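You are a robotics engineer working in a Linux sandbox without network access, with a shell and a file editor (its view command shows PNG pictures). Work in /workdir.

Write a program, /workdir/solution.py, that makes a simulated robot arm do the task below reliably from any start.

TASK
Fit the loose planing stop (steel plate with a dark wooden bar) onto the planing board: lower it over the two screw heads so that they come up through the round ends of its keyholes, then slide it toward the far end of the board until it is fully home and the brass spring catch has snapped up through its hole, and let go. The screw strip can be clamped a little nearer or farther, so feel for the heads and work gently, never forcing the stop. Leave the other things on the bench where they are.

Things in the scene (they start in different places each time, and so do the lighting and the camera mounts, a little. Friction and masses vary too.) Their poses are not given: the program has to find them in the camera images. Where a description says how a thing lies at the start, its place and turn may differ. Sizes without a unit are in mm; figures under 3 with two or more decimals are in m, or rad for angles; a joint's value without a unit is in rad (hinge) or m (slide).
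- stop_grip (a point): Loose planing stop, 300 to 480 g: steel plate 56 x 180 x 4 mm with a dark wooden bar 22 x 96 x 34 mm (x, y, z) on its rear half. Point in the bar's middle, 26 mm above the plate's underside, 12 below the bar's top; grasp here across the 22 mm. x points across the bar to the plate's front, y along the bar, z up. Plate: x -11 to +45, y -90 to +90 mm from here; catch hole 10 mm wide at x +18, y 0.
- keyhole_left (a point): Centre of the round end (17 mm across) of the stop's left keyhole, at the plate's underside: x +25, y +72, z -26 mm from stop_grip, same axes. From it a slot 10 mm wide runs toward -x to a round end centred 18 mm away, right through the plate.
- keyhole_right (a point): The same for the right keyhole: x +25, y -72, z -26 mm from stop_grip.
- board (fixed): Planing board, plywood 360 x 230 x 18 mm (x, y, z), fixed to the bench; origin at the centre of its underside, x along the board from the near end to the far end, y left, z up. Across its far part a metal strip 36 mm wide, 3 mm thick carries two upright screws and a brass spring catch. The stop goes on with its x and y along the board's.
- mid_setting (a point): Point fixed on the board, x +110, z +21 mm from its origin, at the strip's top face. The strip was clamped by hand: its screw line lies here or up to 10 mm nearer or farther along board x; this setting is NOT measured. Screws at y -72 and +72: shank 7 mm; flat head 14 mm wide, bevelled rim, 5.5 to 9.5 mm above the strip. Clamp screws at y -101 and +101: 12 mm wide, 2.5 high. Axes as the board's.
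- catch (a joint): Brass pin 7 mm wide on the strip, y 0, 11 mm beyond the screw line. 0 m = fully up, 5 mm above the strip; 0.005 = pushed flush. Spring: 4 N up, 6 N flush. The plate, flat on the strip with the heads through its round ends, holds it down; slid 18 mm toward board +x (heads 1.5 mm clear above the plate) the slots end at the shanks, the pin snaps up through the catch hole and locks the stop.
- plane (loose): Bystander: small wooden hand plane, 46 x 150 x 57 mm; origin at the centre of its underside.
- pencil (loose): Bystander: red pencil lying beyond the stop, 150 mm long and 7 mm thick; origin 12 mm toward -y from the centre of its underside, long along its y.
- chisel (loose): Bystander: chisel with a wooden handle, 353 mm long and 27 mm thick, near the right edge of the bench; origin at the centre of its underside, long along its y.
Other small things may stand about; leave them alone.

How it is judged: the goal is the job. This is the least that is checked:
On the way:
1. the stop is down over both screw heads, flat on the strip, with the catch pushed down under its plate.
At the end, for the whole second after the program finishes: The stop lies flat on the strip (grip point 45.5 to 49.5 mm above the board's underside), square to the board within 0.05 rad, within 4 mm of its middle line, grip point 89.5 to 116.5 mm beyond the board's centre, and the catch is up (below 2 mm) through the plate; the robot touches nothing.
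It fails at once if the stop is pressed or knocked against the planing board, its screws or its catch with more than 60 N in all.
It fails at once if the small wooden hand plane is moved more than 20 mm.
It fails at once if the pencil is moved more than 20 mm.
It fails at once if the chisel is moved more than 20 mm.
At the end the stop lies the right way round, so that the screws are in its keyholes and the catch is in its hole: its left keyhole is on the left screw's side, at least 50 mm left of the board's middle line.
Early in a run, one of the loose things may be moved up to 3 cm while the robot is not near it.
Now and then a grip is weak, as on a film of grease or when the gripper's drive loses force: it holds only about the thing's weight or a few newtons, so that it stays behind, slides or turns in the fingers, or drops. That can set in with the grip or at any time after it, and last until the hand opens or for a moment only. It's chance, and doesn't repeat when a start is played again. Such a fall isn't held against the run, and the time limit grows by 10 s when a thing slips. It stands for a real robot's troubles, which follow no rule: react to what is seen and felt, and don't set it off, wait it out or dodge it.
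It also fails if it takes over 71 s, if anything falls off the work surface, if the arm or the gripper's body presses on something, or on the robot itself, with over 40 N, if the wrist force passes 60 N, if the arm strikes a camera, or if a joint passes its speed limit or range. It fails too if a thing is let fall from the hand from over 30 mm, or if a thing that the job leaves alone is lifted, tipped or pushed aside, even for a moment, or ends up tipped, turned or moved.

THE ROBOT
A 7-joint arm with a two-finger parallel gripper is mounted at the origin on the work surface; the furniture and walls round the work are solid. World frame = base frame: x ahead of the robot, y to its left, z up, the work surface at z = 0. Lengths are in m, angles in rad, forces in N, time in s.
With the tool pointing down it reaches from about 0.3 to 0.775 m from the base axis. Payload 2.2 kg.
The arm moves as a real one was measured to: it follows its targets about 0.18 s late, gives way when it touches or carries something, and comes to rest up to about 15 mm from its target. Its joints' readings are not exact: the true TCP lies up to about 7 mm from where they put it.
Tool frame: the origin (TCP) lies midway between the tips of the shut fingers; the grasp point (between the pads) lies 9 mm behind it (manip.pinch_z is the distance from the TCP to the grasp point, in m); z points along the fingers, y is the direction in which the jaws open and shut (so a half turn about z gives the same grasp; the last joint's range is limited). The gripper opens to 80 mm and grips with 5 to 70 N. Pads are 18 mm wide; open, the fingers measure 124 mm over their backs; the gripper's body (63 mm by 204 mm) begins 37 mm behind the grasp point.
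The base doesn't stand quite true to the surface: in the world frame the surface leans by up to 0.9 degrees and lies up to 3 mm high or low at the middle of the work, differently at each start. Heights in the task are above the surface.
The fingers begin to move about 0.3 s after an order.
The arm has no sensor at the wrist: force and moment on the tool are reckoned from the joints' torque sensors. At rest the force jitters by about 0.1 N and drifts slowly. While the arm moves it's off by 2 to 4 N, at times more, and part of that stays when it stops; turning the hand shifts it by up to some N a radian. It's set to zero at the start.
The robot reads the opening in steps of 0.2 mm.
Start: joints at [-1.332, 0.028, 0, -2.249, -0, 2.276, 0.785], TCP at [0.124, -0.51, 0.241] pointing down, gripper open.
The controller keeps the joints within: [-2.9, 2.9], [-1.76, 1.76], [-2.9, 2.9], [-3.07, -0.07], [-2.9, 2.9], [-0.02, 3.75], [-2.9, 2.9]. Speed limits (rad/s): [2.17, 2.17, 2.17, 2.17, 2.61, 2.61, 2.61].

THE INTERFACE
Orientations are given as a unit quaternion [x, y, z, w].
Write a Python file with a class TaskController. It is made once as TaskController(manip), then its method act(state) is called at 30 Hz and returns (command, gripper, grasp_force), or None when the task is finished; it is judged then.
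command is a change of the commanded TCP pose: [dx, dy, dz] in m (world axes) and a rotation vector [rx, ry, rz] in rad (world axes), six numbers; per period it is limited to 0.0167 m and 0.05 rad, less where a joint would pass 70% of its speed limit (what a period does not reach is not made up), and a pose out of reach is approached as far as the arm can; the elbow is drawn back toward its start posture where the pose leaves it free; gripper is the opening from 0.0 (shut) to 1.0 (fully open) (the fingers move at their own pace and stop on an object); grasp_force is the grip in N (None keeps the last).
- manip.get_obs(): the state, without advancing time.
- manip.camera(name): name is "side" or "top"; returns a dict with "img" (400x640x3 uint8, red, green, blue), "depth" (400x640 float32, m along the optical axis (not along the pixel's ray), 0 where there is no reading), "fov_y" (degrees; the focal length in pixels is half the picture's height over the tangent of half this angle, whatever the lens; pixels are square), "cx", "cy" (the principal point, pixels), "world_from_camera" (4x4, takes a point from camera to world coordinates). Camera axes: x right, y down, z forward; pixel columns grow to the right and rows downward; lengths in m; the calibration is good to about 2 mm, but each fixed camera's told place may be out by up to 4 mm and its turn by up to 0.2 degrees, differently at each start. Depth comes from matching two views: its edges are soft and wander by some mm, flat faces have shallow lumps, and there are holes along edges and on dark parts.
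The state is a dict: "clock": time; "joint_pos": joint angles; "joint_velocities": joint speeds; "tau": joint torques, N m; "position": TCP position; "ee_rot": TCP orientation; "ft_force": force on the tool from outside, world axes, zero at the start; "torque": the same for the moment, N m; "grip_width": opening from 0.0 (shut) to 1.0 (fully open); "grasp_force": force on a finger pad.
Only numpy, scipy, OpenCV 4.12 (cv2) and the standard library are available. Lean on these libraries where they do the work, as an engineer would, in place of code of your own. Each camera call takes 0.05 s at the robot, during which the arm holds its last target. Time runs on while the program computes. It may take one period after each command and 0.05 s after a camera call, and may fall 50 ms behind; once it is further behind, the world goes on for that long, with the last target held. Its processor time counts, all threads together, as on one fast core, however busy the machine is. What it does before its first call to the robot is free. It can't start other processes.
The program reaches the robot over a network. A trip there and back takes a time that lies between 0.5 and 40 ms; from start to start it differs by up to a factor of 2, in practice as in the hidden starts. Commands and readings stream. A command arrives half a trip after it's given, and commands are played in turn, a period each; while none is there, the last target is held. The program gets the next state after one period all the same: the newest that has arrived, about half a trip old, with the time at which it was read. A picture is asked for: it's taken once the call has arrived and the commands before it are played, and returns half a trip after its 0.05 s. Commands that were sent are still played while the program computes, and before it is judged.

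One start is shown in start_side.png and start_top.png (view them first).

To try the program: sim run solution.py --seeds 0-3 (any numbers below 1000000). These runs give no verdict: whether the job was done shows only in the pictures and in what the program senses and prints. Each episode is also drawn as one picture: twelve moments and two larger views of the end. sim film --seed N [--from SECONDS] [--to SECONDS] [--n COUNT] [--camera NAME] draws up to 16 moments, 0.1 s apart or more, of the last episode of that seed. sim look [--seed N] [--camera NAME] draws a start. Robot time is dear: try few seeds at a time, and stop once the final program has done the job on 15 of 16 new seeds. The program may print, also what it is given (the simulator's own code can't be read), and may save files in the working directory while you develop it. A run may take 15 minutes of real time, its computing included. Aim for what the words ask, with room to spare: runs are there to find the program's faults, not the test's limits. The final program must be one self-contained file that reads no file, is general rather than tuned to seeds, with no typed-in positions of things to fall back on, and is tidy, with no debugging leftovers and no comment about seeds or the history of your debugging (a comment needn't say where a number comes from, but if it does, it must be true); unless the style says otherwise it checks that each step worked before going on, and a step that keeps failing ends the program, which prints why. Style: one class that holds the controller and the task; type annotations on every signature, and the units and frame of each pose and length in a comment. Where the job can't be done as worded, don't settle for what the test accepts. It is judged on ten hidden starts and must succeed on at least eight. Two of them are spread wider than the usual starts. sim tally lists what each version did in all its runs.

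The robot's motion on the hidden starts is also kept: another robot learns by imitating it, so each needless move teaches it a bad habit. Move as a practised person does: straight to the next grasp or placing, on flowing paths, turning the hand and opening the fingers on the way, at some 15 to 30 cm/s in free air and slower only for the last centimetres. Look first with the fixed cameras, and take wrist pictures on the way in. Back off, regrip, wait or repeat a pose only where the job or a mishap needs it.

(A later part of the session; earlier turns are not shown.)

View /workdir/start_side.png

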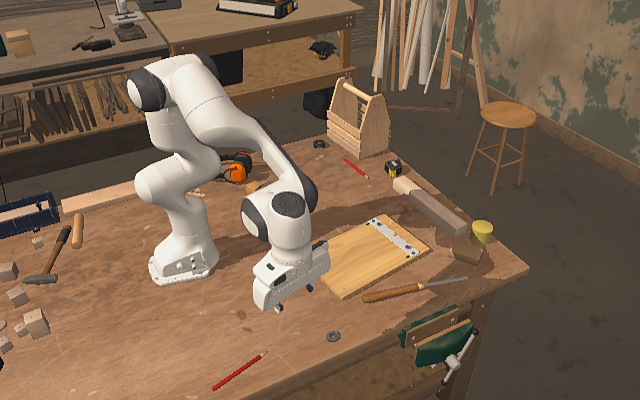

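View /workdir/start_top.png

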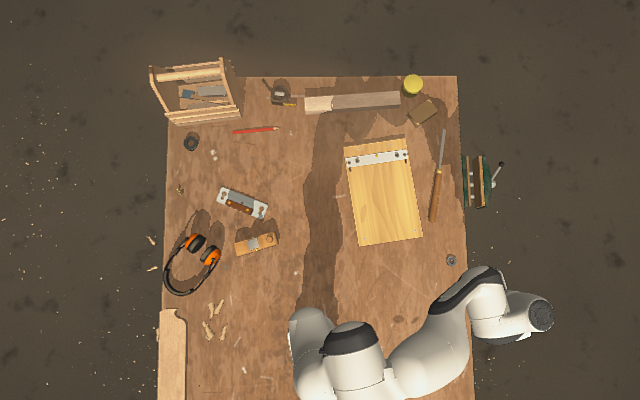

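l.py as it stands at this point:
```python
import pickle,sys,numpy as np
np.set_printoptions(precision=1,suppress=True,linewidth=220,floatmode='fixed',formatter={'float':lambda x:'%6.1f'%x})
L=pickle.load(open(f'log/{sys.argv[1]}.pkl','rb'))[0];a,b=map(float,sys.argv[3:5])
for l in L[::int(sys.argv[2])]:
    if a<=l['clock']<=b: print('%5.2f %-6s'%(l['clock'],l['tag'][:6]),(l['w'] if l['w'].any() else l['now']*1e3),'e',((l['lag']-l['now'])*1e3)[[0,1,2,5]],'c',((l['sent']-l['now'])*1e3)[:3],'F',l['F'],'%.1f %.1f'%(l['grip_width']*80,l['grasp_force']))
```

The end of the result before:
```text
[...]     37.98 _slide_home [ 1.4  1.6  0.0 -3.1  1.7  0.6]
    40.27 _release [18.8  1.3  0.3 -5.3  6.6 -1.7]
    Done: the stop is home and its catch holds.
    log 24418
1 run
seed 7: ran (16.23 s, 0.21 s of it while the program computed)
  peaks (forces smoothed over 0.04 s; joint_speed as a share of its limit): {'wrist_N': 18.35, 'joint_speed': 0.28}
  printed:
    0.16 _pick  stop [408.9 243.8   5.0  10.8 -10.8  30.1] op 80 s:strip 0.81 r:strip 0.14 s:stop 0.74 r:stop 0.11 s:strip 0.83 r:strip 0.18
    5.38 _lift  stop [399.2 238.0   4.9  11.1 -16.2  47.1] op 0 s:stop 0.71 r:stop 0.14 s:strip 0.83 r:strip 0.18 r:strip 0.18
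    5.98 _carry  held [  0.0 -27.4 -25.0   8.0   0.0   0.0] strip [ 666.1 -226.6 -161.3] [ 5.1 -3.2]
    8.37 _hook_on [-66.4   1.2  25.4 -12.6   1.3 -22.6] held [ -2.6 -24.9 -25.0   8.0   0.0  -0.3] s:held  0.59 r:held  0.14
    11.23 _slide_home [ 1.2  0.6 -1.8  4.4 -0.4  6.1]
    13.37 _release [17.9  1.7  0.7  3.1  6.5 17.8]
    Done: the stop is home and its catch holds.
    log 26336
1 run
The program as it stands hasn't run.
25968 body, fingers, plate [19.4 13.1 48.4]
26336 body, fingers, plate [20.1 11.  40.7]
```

```bash
cd /workdir; sim tally | tail -3; python3 l.py 25968 5 8.2 18.4; echo; python3 l.py 24418 4 8.4 17.3
```

```text
version 12, dev.py: 1 runs, on seeds 2009; peak wrist force 18 N, highest fall 0 mm, largest shift of a thing to be left alone 5 mm
version 13, dev.py: 3 runs, on seeds 7,2007,2009; peak wrist force 24 N, highest fall 2 mm, largest shift of a thing to be left alone 0 mm
The program as it stands hasn't run.
 8.29 _hook_ [ -64.3   -1.0   24.9   -6.5    6.5    9.3] e [   3.8    0.7    3.2   -1.2] c [  22.8   -1.2    3.9] F [   0.4   -0.4   -2.6] 21.8 58.2
 8.46 _hook_ [ -54.4    1.5   23.9   -5.3    0.8   15.8] e [  -2.5   -1.2    4.1   -7.7] c [  27.3   -5.2    2.8] F [  -2.3    0.2   -0.0] 21.8 58.2
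 8.62 _hook_ [ -43.4    0.7   26.3   -4.7   -1.4   19.3] e [   3.0   -0.6    0.4  -13.1] c [  35.3   -3.3   -4.9] F [  -1.0    0.4    1.1] 21.8 58.2
 8.79 _hook_ [ -26.6   -0.2   25.4   -3.1   -3.6   20.5] e [   2.7    0.5   -1.2  -17.5] c [  25.4   -1.8   -8.6] F [   2.3    0.7   -0.4] 21.8 58.2
 8.96 _hook_ [ -14.2    0.0   18.9   -1.8   -2.1   15.8] e [   1.3    0.2    0.8  -15.1] c [  14.4   -1.9   -4.7] F [  -0.4    0.8    0.1] 21.8 58.2
 9.12 _hook_ [  -9.0   -0.0   12.2   -1.3    1.1   12.7] e [   0.2    0.2    2.6  -12.7] c [   9.1   -1.5   -3.1] F [  -0.1   -1.7    0.5] 21.8 58.2
 9.29 _hook_ [  -7.2   -0.3   10.8   -1.4    0.7    7.4] e [  -1.6    0.4    3.8   -7.5] c [   5.5   -1.0   -6.6] F [  -0.3    1.0    2.1] 21.8 58.1
 9.46 _hook_ [  -7.2   -0.2   10.4   -1.1    1.1    5.5] e [  -1.7    0.3    0.4   -5.5] c [   4.9   -1.0  -10.3] F [  -0.7    2.5    3.7] 21.8 58.2
 9.62 _feel_ [  -6.4    0.5    9.5   -0.4   -0.6    3.4] e [  -2.0    0.4    0.2   -3.4] c [   4.1   -1.2  -12.4] F [  -0.8    3.1    5.1] 21.8 58.3
 9.79 _feel_ [  -6.0    0.4    9.4    0.1   -2.9    1.6] e [  -2.3    0.5    0.2   -1.5] c [   4.4   -1.2  -13.3] F [   0.5    1.6    7.1] 21.8 58.3
 9.96 _feel_ [  -5.8    0.4    9.3    0.9   -3.7    0.1] e [  -0.7   -0.3    0.1   -0.0] c [   7.2   -1.7  -12.9] F [   0.3    0.7    7.3] 21.8 58.3
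10.12 _feel_ [  -3.9   -0.1    9.1    1.0   -5.6   -1.5] e [  -0.1    0.1    0.3    1.5] c [   7.4   -1.0  -12.6] F [  -0.6   -0.7    7.1] 21.8 58.3
10.29 _feel_ [  -1.6   -1.2    6.6    1.3   -5.5   -2.4] e [  -0.1    1.1    2.7    2.4] c [   7.5    1.1  -11.8] F [  -1.1    0.2    7.3] 21.8 58.4
10.46 _seat  [   0.2   -0.8    6.2    2.2   -7.2   -3.6] e [  -1.4   -0.3    0.2    3.7] c [  -2.8   -0.6  -16.3] F [   1.9   -2.0    7.0] 21.8 58.2
10.62 _seat  [   0.0   -0.8    5.8    3.7   -6.9   -4.8] e [  -1.3   -0.3    0.7    4.9] c [  -3.2   -0.6  -21.0] F [   1.8   -1.9    9.2] 21.8 58.3
10.79 _seat  [   0.0   -0.8    5.6    4.7   -6.9   -5.3] e [  -1.3   -0.3    0.2    5.4] c [  -3.9   -0.8  -24.7] F [   0.8   -1.3   12.7] 21.8 58.4
10.96 _seat  [  -0.0   -0.8    5.4    5.3   -7.0   -5.6] e [  -1.3   -0.3    0.2    5.7] c [  -4.6   -1.0  -25.8] F [   0.2   -0.4   14.5] 21.8 58.4
11.12 _seat  [   0.0   -0.8    5.4    5.8   -7.0   -5.8] e [  -1.3   -0.3    0.1    5.9] c [  -5.4   -1.2  -25.7] F [  -0.5   -0.3   15.3] 21.8 58.4
11.29 _seat  [  -0.0   -0.8    5.4    6.2   -7.1   -6.0] e [  -1.3   -0.3    0.0    6.1] c [  -6.1   -1.4  -25.7] F [  -0.4   -0.0   15.1] 21.8 58.4
11.46 _seat  [   0.0   -0.8    5.4    6.3   -7.2   -5.9] e [  -1.3   -0.3    0.0    6.0] c [  -6.8   -1.5  -25.5] F [  -0.6   -0.2   15.1] 21.8 58.4
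11.62 _seat  [   0.0   -0.8    5.4    5.8   -7.0   -4.3] e [  -1.3   -0.2   -0.0    4.4] c [  -7.6   -1.6  -25.2] F [  -0.1   -0.4   15.0] 21.8 58.3
11.79 _seat  [   0.1   -0.8    5.4    5.2   -6.4   -2.4] e [  -1.3   -0.2   -0.0    2.5] c [  -9.5   -1.3  -21.3] F [   1.1   -0.6   14.5] 21.8 58.3
11.96 _seat  [   0.1   -0.8    5.5    5.1   -4.7   -0.9] e [  -1.4   -0.1   -0.1    1.0] c [ -12.5   -0.7  -15.3] F [   2.4   -0.7   12.3] 21.8 58.3
12.12 _seat  [   0.0   -0.9    5.6    5.1   -3.0    0.1] e [  -2.2    0.2   -0.2   -0.0] c [ -15.1   -0.1  -11.2] F [   3.3   -1.7   10.6] 21.8 58.2
12.29 _seat  [  -0.1   -0.9    5.6    4.9   -2.4    0.9] e [  -2.8    0.4   -0.1   -0.8] c [ -16.8    0.3   -7.9] F [   4.2   -2.1    9.4] 21.8 58.2
12.46 _seat  [  -0.8   -1.1    5.9    5.2    0.9    1.7] e [  -2.2    0.7   -0.5   -1.6] c [ -16.7    0.9   -6.5] F [   3.5   -0.9    8.2] 21.8 58.3
12.62 _seat  [  -2.9   -1.4    6.3    7.3    9.4    1.5] e [  -0.4    0.9   -0.8   -1.5] c [ -14.3    1.9   -6.7] F [   2.6   -0.2    6.4] 21.8 58.3
12.79 _seat  [  -3.0   -1.4    6.3    8.1    9.6    1.7] e [  -0.3    0.9   -0.2   -1.6] c [ -13.3    3.1   -6.7] F [   3.3   -0.6    7.0] 21.8 58.3
12.96 _seat  [  -2.9   -1.3    6.3    7.4    9.9    5.8] e [   0.2    1.1   -0.0    3.3] c [ -11.5    4.6   -7.6] F [   3.5   -1.3    6.1] 21.8 58.2
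13.12 _seat  [  -2.7   -1.1    6.3    6.5   10.2   10.4] e [   0.7    1.3   -0.0   10.1] c [  -9.6    5.8   -8.6] F [   2.4   -2.3    6.2] 21.8 58.2
13.29 _seat  [  -2.4   -0.6    6.3    5.8   10.4   19.3] e [   1.2    1.3   -0.0   12.5] c [  -8.5    6.3   -8.5] F [   1.9   -3.8    7.4] 21.8 58.3
13.46 _seat  [  -1.7    0.1    6.4    6.5    9.2   30.8] e [   1.2    1.1   -0.1    9.2] c [  -8.4    6.3   -7.8] F [   1.7   -2.6    8.3] 21.8 58.3
13.62 _seat  [  -1.2    0.7    6.5    7.3    8.2   36.9] e [   0.9    0.7   -0.1    3.1] c [  -8.2    6.3   -6.9] F [   1.1   -3.4    7.2] 21.8 58.2
13.79 _seat  [  -1.1    0.7    6.5    7.7    7.4   38.7] e [   0.8    0.7   -0.1    1.3] c [  -7.5    6.3   -6.6] F [   0.7   -3.1    7.3] 21.8 58.2
13.96 _seat  [  -1.0    0.6    6.5    7.6    6.5   39.0] e [   0.8    0.7    0.0   -1.2] c [  -6.3    5.8   -6.0] F [  -0.4   -2.5    8.0] 21.8 58.2
14.12 _seat  [  -0.9    0.6    6.5    7.5    6.1   39.0] e [   1.0    0.4    0.0  -12.6] c [  -4.9    5.2   -5.1] F [  -0.5   -2.3    7.8] 21.8 58.3
14.29 _seat  [  -0.9    0.4    6.6    7.3    5.4   34.6] e [   1.2    0.1   -0.1  -19.6] c [  -3.8    4.4   -4.8] F [   0.1   -0.9    6.9] 21.8 58.4
14.46 _seat  [  -0.9    0.5    6.7    7.4    4.5   20.7] e [   1.2   -0.5   -0.1  -17.0] c [  -2.6    2.6   -5.8] F [   1.1    0.1    6.0] 21.8 58.4
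14.62 _seat  [  -1.1    0.3    6.8    7.4    3.6    5.8] e [   1.2   -1.1   -0.1  -13.5] c [  -1.5    0.9   -6.4] F [  -0.3    1.9    6.1] 21.8 58.4
14.79 _seat  [  -1.3   -0.0    6.9    7.2    2.8  -10.0] e [   1.3   -1.4   -0.1   -9.1] c [  -0.3   -0.7   -7.4] F [   0.2    1.6    4.4] 21.8 58.3
14.96 _seat  [  -1.6   -0.3    6.7    7.0    2.2  -24.2] e [   1.6   -1.7    0.2   -6.2] c [   0.6   -2.1   -8.9] F [   0.3    0.5    6.4] 21.8 58.3
15.12 _seat  [  -1.4   -0.7    6.2    6.5   -0.4  -35.2] e [   1.4   -1.8    0.7   -4.7] c [   0.8   -3.0   -7.6] F [  -1.1    1.9    8.4] 21.8 58.3
15.29 _seat  [  -1.0   -1.3    5.7    5.5   -3.5  -42.5] e [   0.9   -1.4    0.8    2.5] c [   0.7   -3.1   -7.5] F [   2.0    0.6    6.3] 21.8 58.2
15.46 _seat  [  -0.9   -1.4    5.5    5.3   -4.3  -43.4] e [   0.8   -1.3    0.5    3.4] c [   1.4   -3.5   -7.8] F [   2.3    0.8    6.4] 21.8 58.2
15.62 _seat  [  -0.9   -1.5    5.5    5.3   -4.3  -43.4] e [   0.9   -1.3    0.0    3.4] c [   2.2   -3.4   -8.2] F [   2.2    0.9    6.8] 21.8 58.2
15.79 _seat  [  -0.8   -1.5    5.3    5.3   -4.3  -43.3] e [   1.0   -0.9    0.2   14.8] c [   2.9   -3.0   -8.4] F [   3.7    0.6    5.0] 21.8 58.0
15.96 _seat  [   0.3   -1.4    3.8    5.6   -3.5  -36.5] e [   0.4   -0.5    1.7   19.3] c [   2.2   -2.1   -8.7] F [   1.9   -1.3    3.9] 21.8 58.0
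16.12 _seat  [   1.2   -1.4    3.1    5.8   -3.2  -21.6] e [  -0.3    0.2    0.4   15.8] c [  -0.7    0.3  -12.6] F [   1.6   -2.1    4.9] 21.8 58.0
16.29 _seat  [   1.5   -1.1    2.0    5.7   -3.7  -13.2] e [  -0.4    0.0    1.3   13.3] c [  -0.9    0.0  -16.6] F [   2.8   -2.7    5.7] 21.8 57.9
16.46 _seat  [   1.4   -0.5   -0.3    5.1   -2.5   -2.5] e [  -0.0   -0.4    2.8    2.6] c [  -0.3   -0.9  -19.3] F [  -1.2   -1.1   11.3] 21.8 58.1
16.62 _seat  [   1.5   -0.5   -0.4    4.4   -2.5   -0.7] e [  -0.0   -0.4    1.2    0.8] c [  -0.5   -0.9  -23.1] F [  -2.7   -0.1   11.4] 21.8 58.1
16.79 _slide [   1.5   -0.4   -0.1    4.2   -2.3    0.3] e [   0.0   -0.0    0.1   -0.2] c [   7.7   -0.5  -25.4] F [  -3.7   -0.2   13.6] 21.8 58.1
16.96 _slide [   4.3   -0.5   -0.0    3.4   -5.2    2.2] e [  -0.0    0.1    0.1   -2.2] c [  10.0   -0.7  -26.2] F [  -3.2    2.1   14.5] 21.8 58.1
17.12 _slide [   9.4   -0.6    0.1    3.1   -8.7    4.4] e [   0.0    0.3    0.1   -4.3] c [  10.0   -0.6  -26.4] F [  -5.0    0.6   16.1] 21.8 58.0
17.29 _slide [  14.5   -1.0    0.1    4.0   -7.0    6.3] e [   0.0    0.7    0.0   -6.3] c [   9.9   -0.0  -26.0] F [  -5.7    0.4   13.7] 21.8 58.1
17.46 _slide [  18.4   -0.9    0.0    6.1   -2.0    7.9] e [   1.0    0.7   -0.1   -7.9] c [  12.8   -0.1  -25.8] F [  -6.0    1.9   17.4] 21.8 57.6
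17.62 _slide [  20.1   -0.7   -0.1    8.3    4.4    9.0] e [  -1.7   -0.1    0.1   -9.0] c [ -13.6    0.8  -20.1] F [  -9.2    2.8   19.9] 21.6 58.5
17.79 _slide [  21.2   -0.7   -0.2    7.8    2.9   10.2] e [  -4.8    0.1    0.4  -10.1] c [ -27.1    3.3  -13.2] F [  -3.2    0.6   17.1] 21.6 59.9
17.96 _slide [  20.6   -0.5   -0.1    5.7   -4.2   10.6] e [ -13.9    0.7    0.1  -10.5] c [ -32.8    4.0   -6.5] F [   2.0   -0.4   13.6] 21.6 59.9
18.12 _slide [  18.3    0.1    0.2    3.2  -10.4   15.2] e [ -18.5    0.6   -0.1  -15.1] c [ -32.4    3.5   -6.3] F [  10.3   -2.8    4.6] 21.6 59.9
18.29 _slide [  18.4    0.2    0.3    2.3  -12.7   17.7] e [  -0.0   -0.0   -0.1  -17.6] c [   7.3   -1.0   -7.6] F [   8.4   -3.1    6.0] 21.6 59.9

 8.55 _hook_ [ -64.5    7.1   23.1   -9.2    5.5   -5.2] e [   3.1   -2.7    5.1    4.3] c [  22.7   -1.4    6.4] F [  -0.3    1.4   -1.0] 21.6 60.0
 8.68 _hook_ [ -56.4    9.1   21.5   -7.2    4.1    2.8] e [  -2.4   -5.0    6.5   -3.6] c [  24.4   -5.5    7.0] F [  -0.8    1.8   -0.7] 21.6 60.0
 8.82 _hook_ [ -48.7    8.6   23.8   -5.5    2.8    7.0] e [   1.9   -4.5    3.2   -7.7] c [  35.8   -5.4   -0.1] F [  -0.5    0.2   -1.2] 21.6 60.0
 8.95 _hook_ [ -37.5    6.7   25.6   -4.2    0.3   11.4] e [   4.0   -3.5    0.1  -11.9] c [  33.6   -4.9   -6.1] F [  -0.1    1.7   -0.5] 21.6 60.0
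 9.08 _hook_ [ -23.7    5.2   23.4   -2.9   -1.1   15.7] e [   2.8   -3.4   -0.2  -16.0] c [  23.7   -5.3   -6.9] F [   0.8    1.7    0.4] 21.6 60.0
 9.22 _hook_ [ -14.0    4.2   17.6   -1.7   -0.2   14.5] e [   1.2   -3.5    1.9  -14.6] c [  14.5   -5.5   -2.8] F [   0.4    0.7   -0.8] 21.6 60.0
 9.35 _hook_ [  -9.2    3.0   12.0   -0.3    0.6   12.7] e [   0.0   -2.7    3.7  -12.7] c [   9.3   -5.1   -1.2] F [  -1.2    1.0    0.7] 21.6 60.0
 9.48 _hook_ [  -6.9    1.5   10.7    0.3   -1.6    9.2] e [  -1.9   -1.5    5.4   -9.2] c [   5.3   -3.9   -3.4] F [   0.7    0.1    0.7] 21.6 60.0
 9.62 _hook_ [  -6.5    0.8   10.5    2.0   -3.0    6.1] e [  -2.3   -0.9    0.7   -6.1] c [   4.3   -3.8   -6.6] F [   1.3    0.9    3.4] 21.6 60.0
 9.75 _hook_ [  -6.6    0.8   10.4    3.6   -3.5    3.9] e [  -2.2   -0.9    0.2   -3.8] c [   3.4   -4.3   -8.7] F [   1.9    1.0    5.0] 21.6 60.0
 9.88 _feel_ [  -6.1    1.5    9.5    4.8   -3.8    1.7] e [  -2.2   -0.8    0.2   -1.6] c [   3.7   -5.8  -10.1] F [   1.3    1.0    5.4] 21.6 60.0
10.02 _feel_ [  -6.0    1.5    9.4    6.2   -4.4    0.3] e [  -2.2   -0.8    0.2   -0.2] c [   4.2   -5.8  -10.7] F [   0.7    2.2    6.5] 21.6 60.0
10.15 _feel_ [  -5.7    1.1    9.2    7.9   -5.6   -1.7] e [  -1.0   -1.0    0.2    1.7] c [   5.9   -5.5  -10.8] F [   0.0    2.5    6.8] 21.6 60.0
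10.28 _feel_ [  -4.8    0.5    8.9    8.8   -7.1   -4.0] e [  -0.2   -0.3    0.5    4.1] c [   7.1   -4.4  -11.7] F [   0.1    1.3    4.0] 21.6 60.0
10.42 _feel_ [  -2.7    0.7    6.5    9.7   -7.1   -5.9] e [  -0.3   -0.6    2.7    5.9] c [   6.7   -5.3  -11.7] F [  -0.6    0.6    3.5] 21.6 60.0
10.55 _seat  [  -0.8    1.0    3.8    9.2   -4.9   -1.6] e [  -1.7   -0.0    1.3    1.7] c [  -3.8   -0.0  -13.0] F [   0.6    2.4    8.6] 21.6 60.0
10.68 _seat  [  -0.6    1.2    3.3   10.1   -4.7   -2.2] e [  -1.9   -0.2    1.8    2.2] c [  -4.1   -0.4  -16.5] F [   1.0    1.2    9.3] 21.6 60.0
10.82 _seat  [  -0.7    1.3    3.0   10.6   -4.4   -1.9] e [  -1.8   -0.2    0.5    1.9] c [  -4.7   -0.5  -20.2] F [   2.6   -0.1   10.2] 21.6 60.0
10.95 _slide [  -0.8    1.3   -0.1   11.4   -4.4   -1.8] e [   0.0    0.0    0.1    1.8] c [   4.2    0.5  -22.5] F [   2.0    0.1   13.0] 21.6 60.1
11.08 _slide [  -0.6    1.2   -0.4   11.6   -5.0   -1.5] e [  -0.3    0.1    0.4    1.5] c [   7.9    1.6  -23.3] F [  -1.8   -0.4   14.4] 21.6 60.0
11.22 _slide [   1.6    1.6   -0.6   10.6   -5.4   -0.5] e [   0.3   -0.2    0.4    0.5] c [  10.7    1.7  -22.3] F [  -1.6   -1.5   16.7] 21.6 60.0
11.35 _slide [   3.3    1.6   -0.5   11.6   -1.0   -4.2] e [   2.5   -0.0   -0.1    4.2] c [  15.1    2.8  -20.5] F [  -4.8   -1.3   17.1] 21.6 60.0
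11.48 _slide [   4.3    1.6   -0.5   14.3    6.4  -10.6] e [   5.2    0.2   -0.3   10.5] c [  20.3    3.0  -19.9] F [  -7.0   -1.3   15.8] 21.6 60.1
11.62 _slide [   5.5    1.7   -0.4   17.0   12.3  -19.3] e [   7.7    0.3   -0.4   19.2] c [  25.4    3.4  -19.6] F [  -8.4   -0.5   15.9] 21.6 60.1
11.75 _slide [   6.7    1.7   -0.4   19.7   17.9  -28.7] e [  10.2    0.5   -0.3   28.6] c [  28.4    3.7  -18.7] F [ -10.9    0.3   17.1] 21.6 60.2
11.88 _slide [   7.9    1.7   -0.4   21.8   21.6  -37.9] e [  12.9    0.6   -0.2   37.7] c [  32.3    4.1  -17.5] F [ -13.5   -0.4   16.3] 21.6 60.3
12.02 _slide [   8.9    1.7   -0.4   23.3   23.9  -45.9] e [  15.7    0.8   -0.2   45.7] c [  33.9    4.4  -16.2] F [ -15.6   -0.3   17.9] 21.6 60.5
12.15 _slide [   9.7    1.7   -0.4   24.8   26.3  -53.1] e [  18.4    1.0   -0.1   52.9] c [  34.6    4.7  -14.4] F [ -18.8   -0.7   17.0] 21.6 60.6
12.28 _slide [  10.3    1.7   -0.4   25.5   25.6  -57.8] e [   0.0    0.0    0.0   57.6] c [  19.5    2.7  -13.1] F [ -19.1   -0.8   14.9] 21.6 60.6
12.42 _slide [  10.5    1.6   -0.4   26.3   24.9  -60.3] e [  -0.2    0.0    0.0   60.0] c [ -11.2   -2.2   -8.2] F [ -17.5    1.3   14.6] 21.6 60.7
12.55 _slide [   9.8    1.4   -0.6   24.0    8.8  -63.1] e [  -1.0   -0.1    0.6   63.0] c [ -19.8   -4.0   -2.3] F [  -8.5    3.4   14.2] 21.6 60.2
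12.68 _slide [   9.2    1.3   -0.4   17.9  -14.0  -62.3] e [  -7.6   -1.0    0.7   62.4] c [ -28.2   -5.2    2.1] F [  -1.2   -0.3   10.9] 21.6 60.0
12.82 _slide [   6.1    1.5    0.6   14.7  -18.0  -50.0] e [ -11.4   -1.6   -0.8   50.1] c [ -26.4   -5.7    3.0] F [   3.7    1.3    6.8] 21.6 60.0
12.95 _slide [   1.6    0.7    1.3   11.1  -16.9  -39.3] e [   3.2    1.1   -0.4   39.4] c [  13.4    3.6   -1.2] F [   3.1    2.5    4.2] 21.6 60.0
13.08 _slide [   3.6    2.4    1.6   10.5  -16.3  -30.4] e [   2.1   -0.5   -0.7   30.5] c [  14.3    1.0   -5.5] F [   0.3   -0.7    4.5] 21.6 60.0
13.22 _slide [   9.4    3.5    1.6   10.3  -14.5  -21.4] e [   0.4   -1.4   -0.1   21.5] c [  12.4    1.0   -9.6] F [  -1.3   -1.5    2.7] 21.6 60.0
13.35 _slide [  14.4    3.5    1.6   10.6  -13.0  -16.9] e [  -0.6   -1.1   -0.2   17.0] c [  11.0    0.8  -13.6] F [  -1.8    1.3    6.9] 21.6 60.0
13.48 _slide [  17.7    3.1    1.5   10.7   -8.8  -12.2] e [  -0.2   -0.4   -0.0   12.2] c [  12.6    2.0  -17.6] F [  -6.2   -0.6    9.7] 21.6 60.0
13.62 _slide [  18.4    2.8    1.4   12.0   -0.1   -8.3] e [   2.8    0.5   -0.0    8.3] c [  18.0    3.4  -20.5] F [  -7.5   -0.5   13.2] 21.6 60.0
13.75 _slide [  18.7    2.8    1.3   14.1    7.9   -5.8] e [  -0.4    0.1   -0.1    5.8] c [  -9.8   -2.0  -15.5] F [ -11.7    1.2   16.9] 21.6 60.0
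13.88 _slide [  18.4    2.6    1.1   14.5    9.4   -5.9] e [  -0.8    0.1    0.0    5.8] c [ -18.4   -3.7  -10.1] F [  -6.5    3.4   17.1] 21.6 60.0
14.02 _slide [  18.2    2.4    1.2   11.7    3.6   -6.3] e [  -7.7   -0.7    0.1    6.2] c [ -28.9   -5.0   -4.9] F [  -1.9    3.9   12.4] 21.6 60.0
14.15 _slide [  17.1    2.0    1.4    6.3   -7.8   -7.4] e [ -13.6   -1.5    0.1    7.4] c [ -29.3   -5.7   -1.3] F [   1.8    3.9    9.7] 21.6 60.0
14.28 _slide [  12.3    1.9    1.5    6.8   -6.6  -10.5] e [   0.0    0.0    0.0   10.6] c [  -9.9   -2.4   -0.6] F [   1.8    3.7    8.1] 21.6 60.0
14.42 _slide [   8.1    1.9    1.6    8.6   -2.5  -13.2] e [   4.0    0.3   -0.2   13.2] c [  15.7    0.0   -4.7] F [   0.6    1.7    5.5] 21.6 60.0
14.55 _slide [  11.7    2.9    1.7    9.7   -4.8  -10.4] e [   2.2   -0.9   -0.2   10.5] c [  15.0   -3.0   -8.7] F [  -1.4    1.2    5.9] 21.6 60.0
14.68 _slide [  18.0    2.4    1.6   10.2   -7.6   -7.9] e [   0.0   -1.1    0.2    7.9] c [  12.2   -3.3  -12.6] F [  -3.0    0.7    5.5] 21.6 60.0
14.82 _slide [  18.6    2.3    1.4   14.5    3.7   -6.2] e [   3.1   -1.2    0.0    6.1] c [  19.3   -4.4  -16.5] F [  -7.9    3.3   11.5] 21.6 60.0
14.95 _slide [  18.7    2.3    1.3   18.0   11.3   -6.0] e [  -0.3    0.0   -0.0    5.9] c [  -9.6   -1.7  -12.0] F [ -13.9    3.1   15.6] 21.6 60.0
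15.08 _slide [  18.4    2.3    1.1   18.2   11.8   -6.1] e [  -0.7   -0.0    0.1    6.0] c [ -18.2   -3.6   -6.5] F [  -8.6    3.6   15.8] 21.6 60.0
15.22 _slide [  18.3    2.2    1.3   14.2    3.5   -6.3] e [  -7.5   -0.8    0.1    6.2] c [ -28.6   -5.0   -1.7] F [  -2.5    3.0   11.2] 21.6 60.0
15.35 _slide [  17.0    1.9    1.5    8.8   -8.0   -7.4] e [ -13.3   -1.4    0.2    7.4] c [ -29.0   -5.5    0.0] F [   2.4    2.3    7.5] 21.6 60.0
15.48 _recov [  11.9    1.8    1.5    9.3   -6.5  -10.6] e [   1.3    0.1   -0.0    0.9] c [   4.1    0.3    3.9] F [   2.6    3.4    7.5] 21.6 60.0
15.62 _recov [   9.3    2.0    1.8   10.6   -4.5  -12.2] e [   3.9    0.1   -0.4    2.4] c [   7.0    0.1    8.4] F [  -0.3    0.9    2.4] 21.6 60.0
15.75 _recov [  12.9    3.1    2.0   11.1   -8.6   -9.3] e [   0.6   -1.2    2.8   -0.4] c [   2.0   -2.3   17.8] F [   0.6   -1.2   -1.3] 21.6 60.0
15.88 _recov [  13.8    3.3    2.2   11.8   -8.1   -8.8] e [  -0.4   -1.3    7.9   -1.0] c [   1.8   -2.5   25.5] F [   1.5   -0.6   -5.8] 21.6 60.0
16.02 _recov [  13.8    3.3    2.6   12.8   -6.1   -8.7] e [  -0.5   -1.4   12.8   -1.1] c [   1.4   -3.0   25.6] F [   1.9    0.4  -10.0] 21.6 60.0
16.15 _recov [  13.8    3.3    2.6   13.0   -5.6   -8.7] e [  -0.5   -1.4   16.6   -1.1] c [   1.3   -3.6   27.1] F [   2.6    0.3  -10.4] 21.6 60.0
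16.28 _recov [  13.9    3.3    2.6   13.0   -5.7   -8.7] e [  -0.5   -1.4   16.8   -1.1] c [   1.0   -4.2   28.8] F [   2.2    0.6  -10.6] 21.6 60.0
16.42 _recov [  13.9    3.3    2.7   13.0   -5.7   -8.7] e [  -0.5   -1.4   16.8   -1.1] c [   0.7   -4.8   30.7] F [   2.0    0.8  -10.9] 21.6 60.0
16.55 _recov [  13.9    3.3    2.7   12.9   -5.8   -8.7] e [  -0.5   -1.4   16.7   -1.1] c [  -6.5   -6.6   32.5] F [  -0.5    0.2   -0.5] 21.6 60.0
16.68 _recov [  13.9    3.3    2.7   12.9   -5.8   -8.8] e [  -0.5   -1.3   16.7   -1.0] c [ -15.9   -9.3   34.0] F [  -0.3    0.8   -0.8] 21.6 60.0
16.82 _recov [  13.0    2.2    2.7   13.1   -5.4  -10.9] e [  -6.1   -0.9   16.7    1.8] c [ -29.9   -9.0   34.9] F [   0.0    0.6    0.0] 21.6 60.0
16.95 _recov [   7.2    0.2    3.4   14.9   -1.3  -17.3] e [  -9.9    0.5   16.0    9.3] c [ -33.4   -7.4   34.8] F [   3.9    2.4   -2.0] 21.6 60.0
17.08 _recov [  -2.2   -0.2    3.9   13.8    1.7  -21.6] e [ -10.0    0.6   15.4   14.6] c [ -34.0   -6.7   34.8] F [  -0.0    0.3   -1.0] 21.6 60.0
17.22 _relea [ 572.3 -200.6   58.5    8.6   -8.0   66.8] e [   0.4   -0.3   -0.2   -0.2] c [ -11.1   -3.1   11.9] F [   9.0    2.5   -5.1] 21.6 60.2
```

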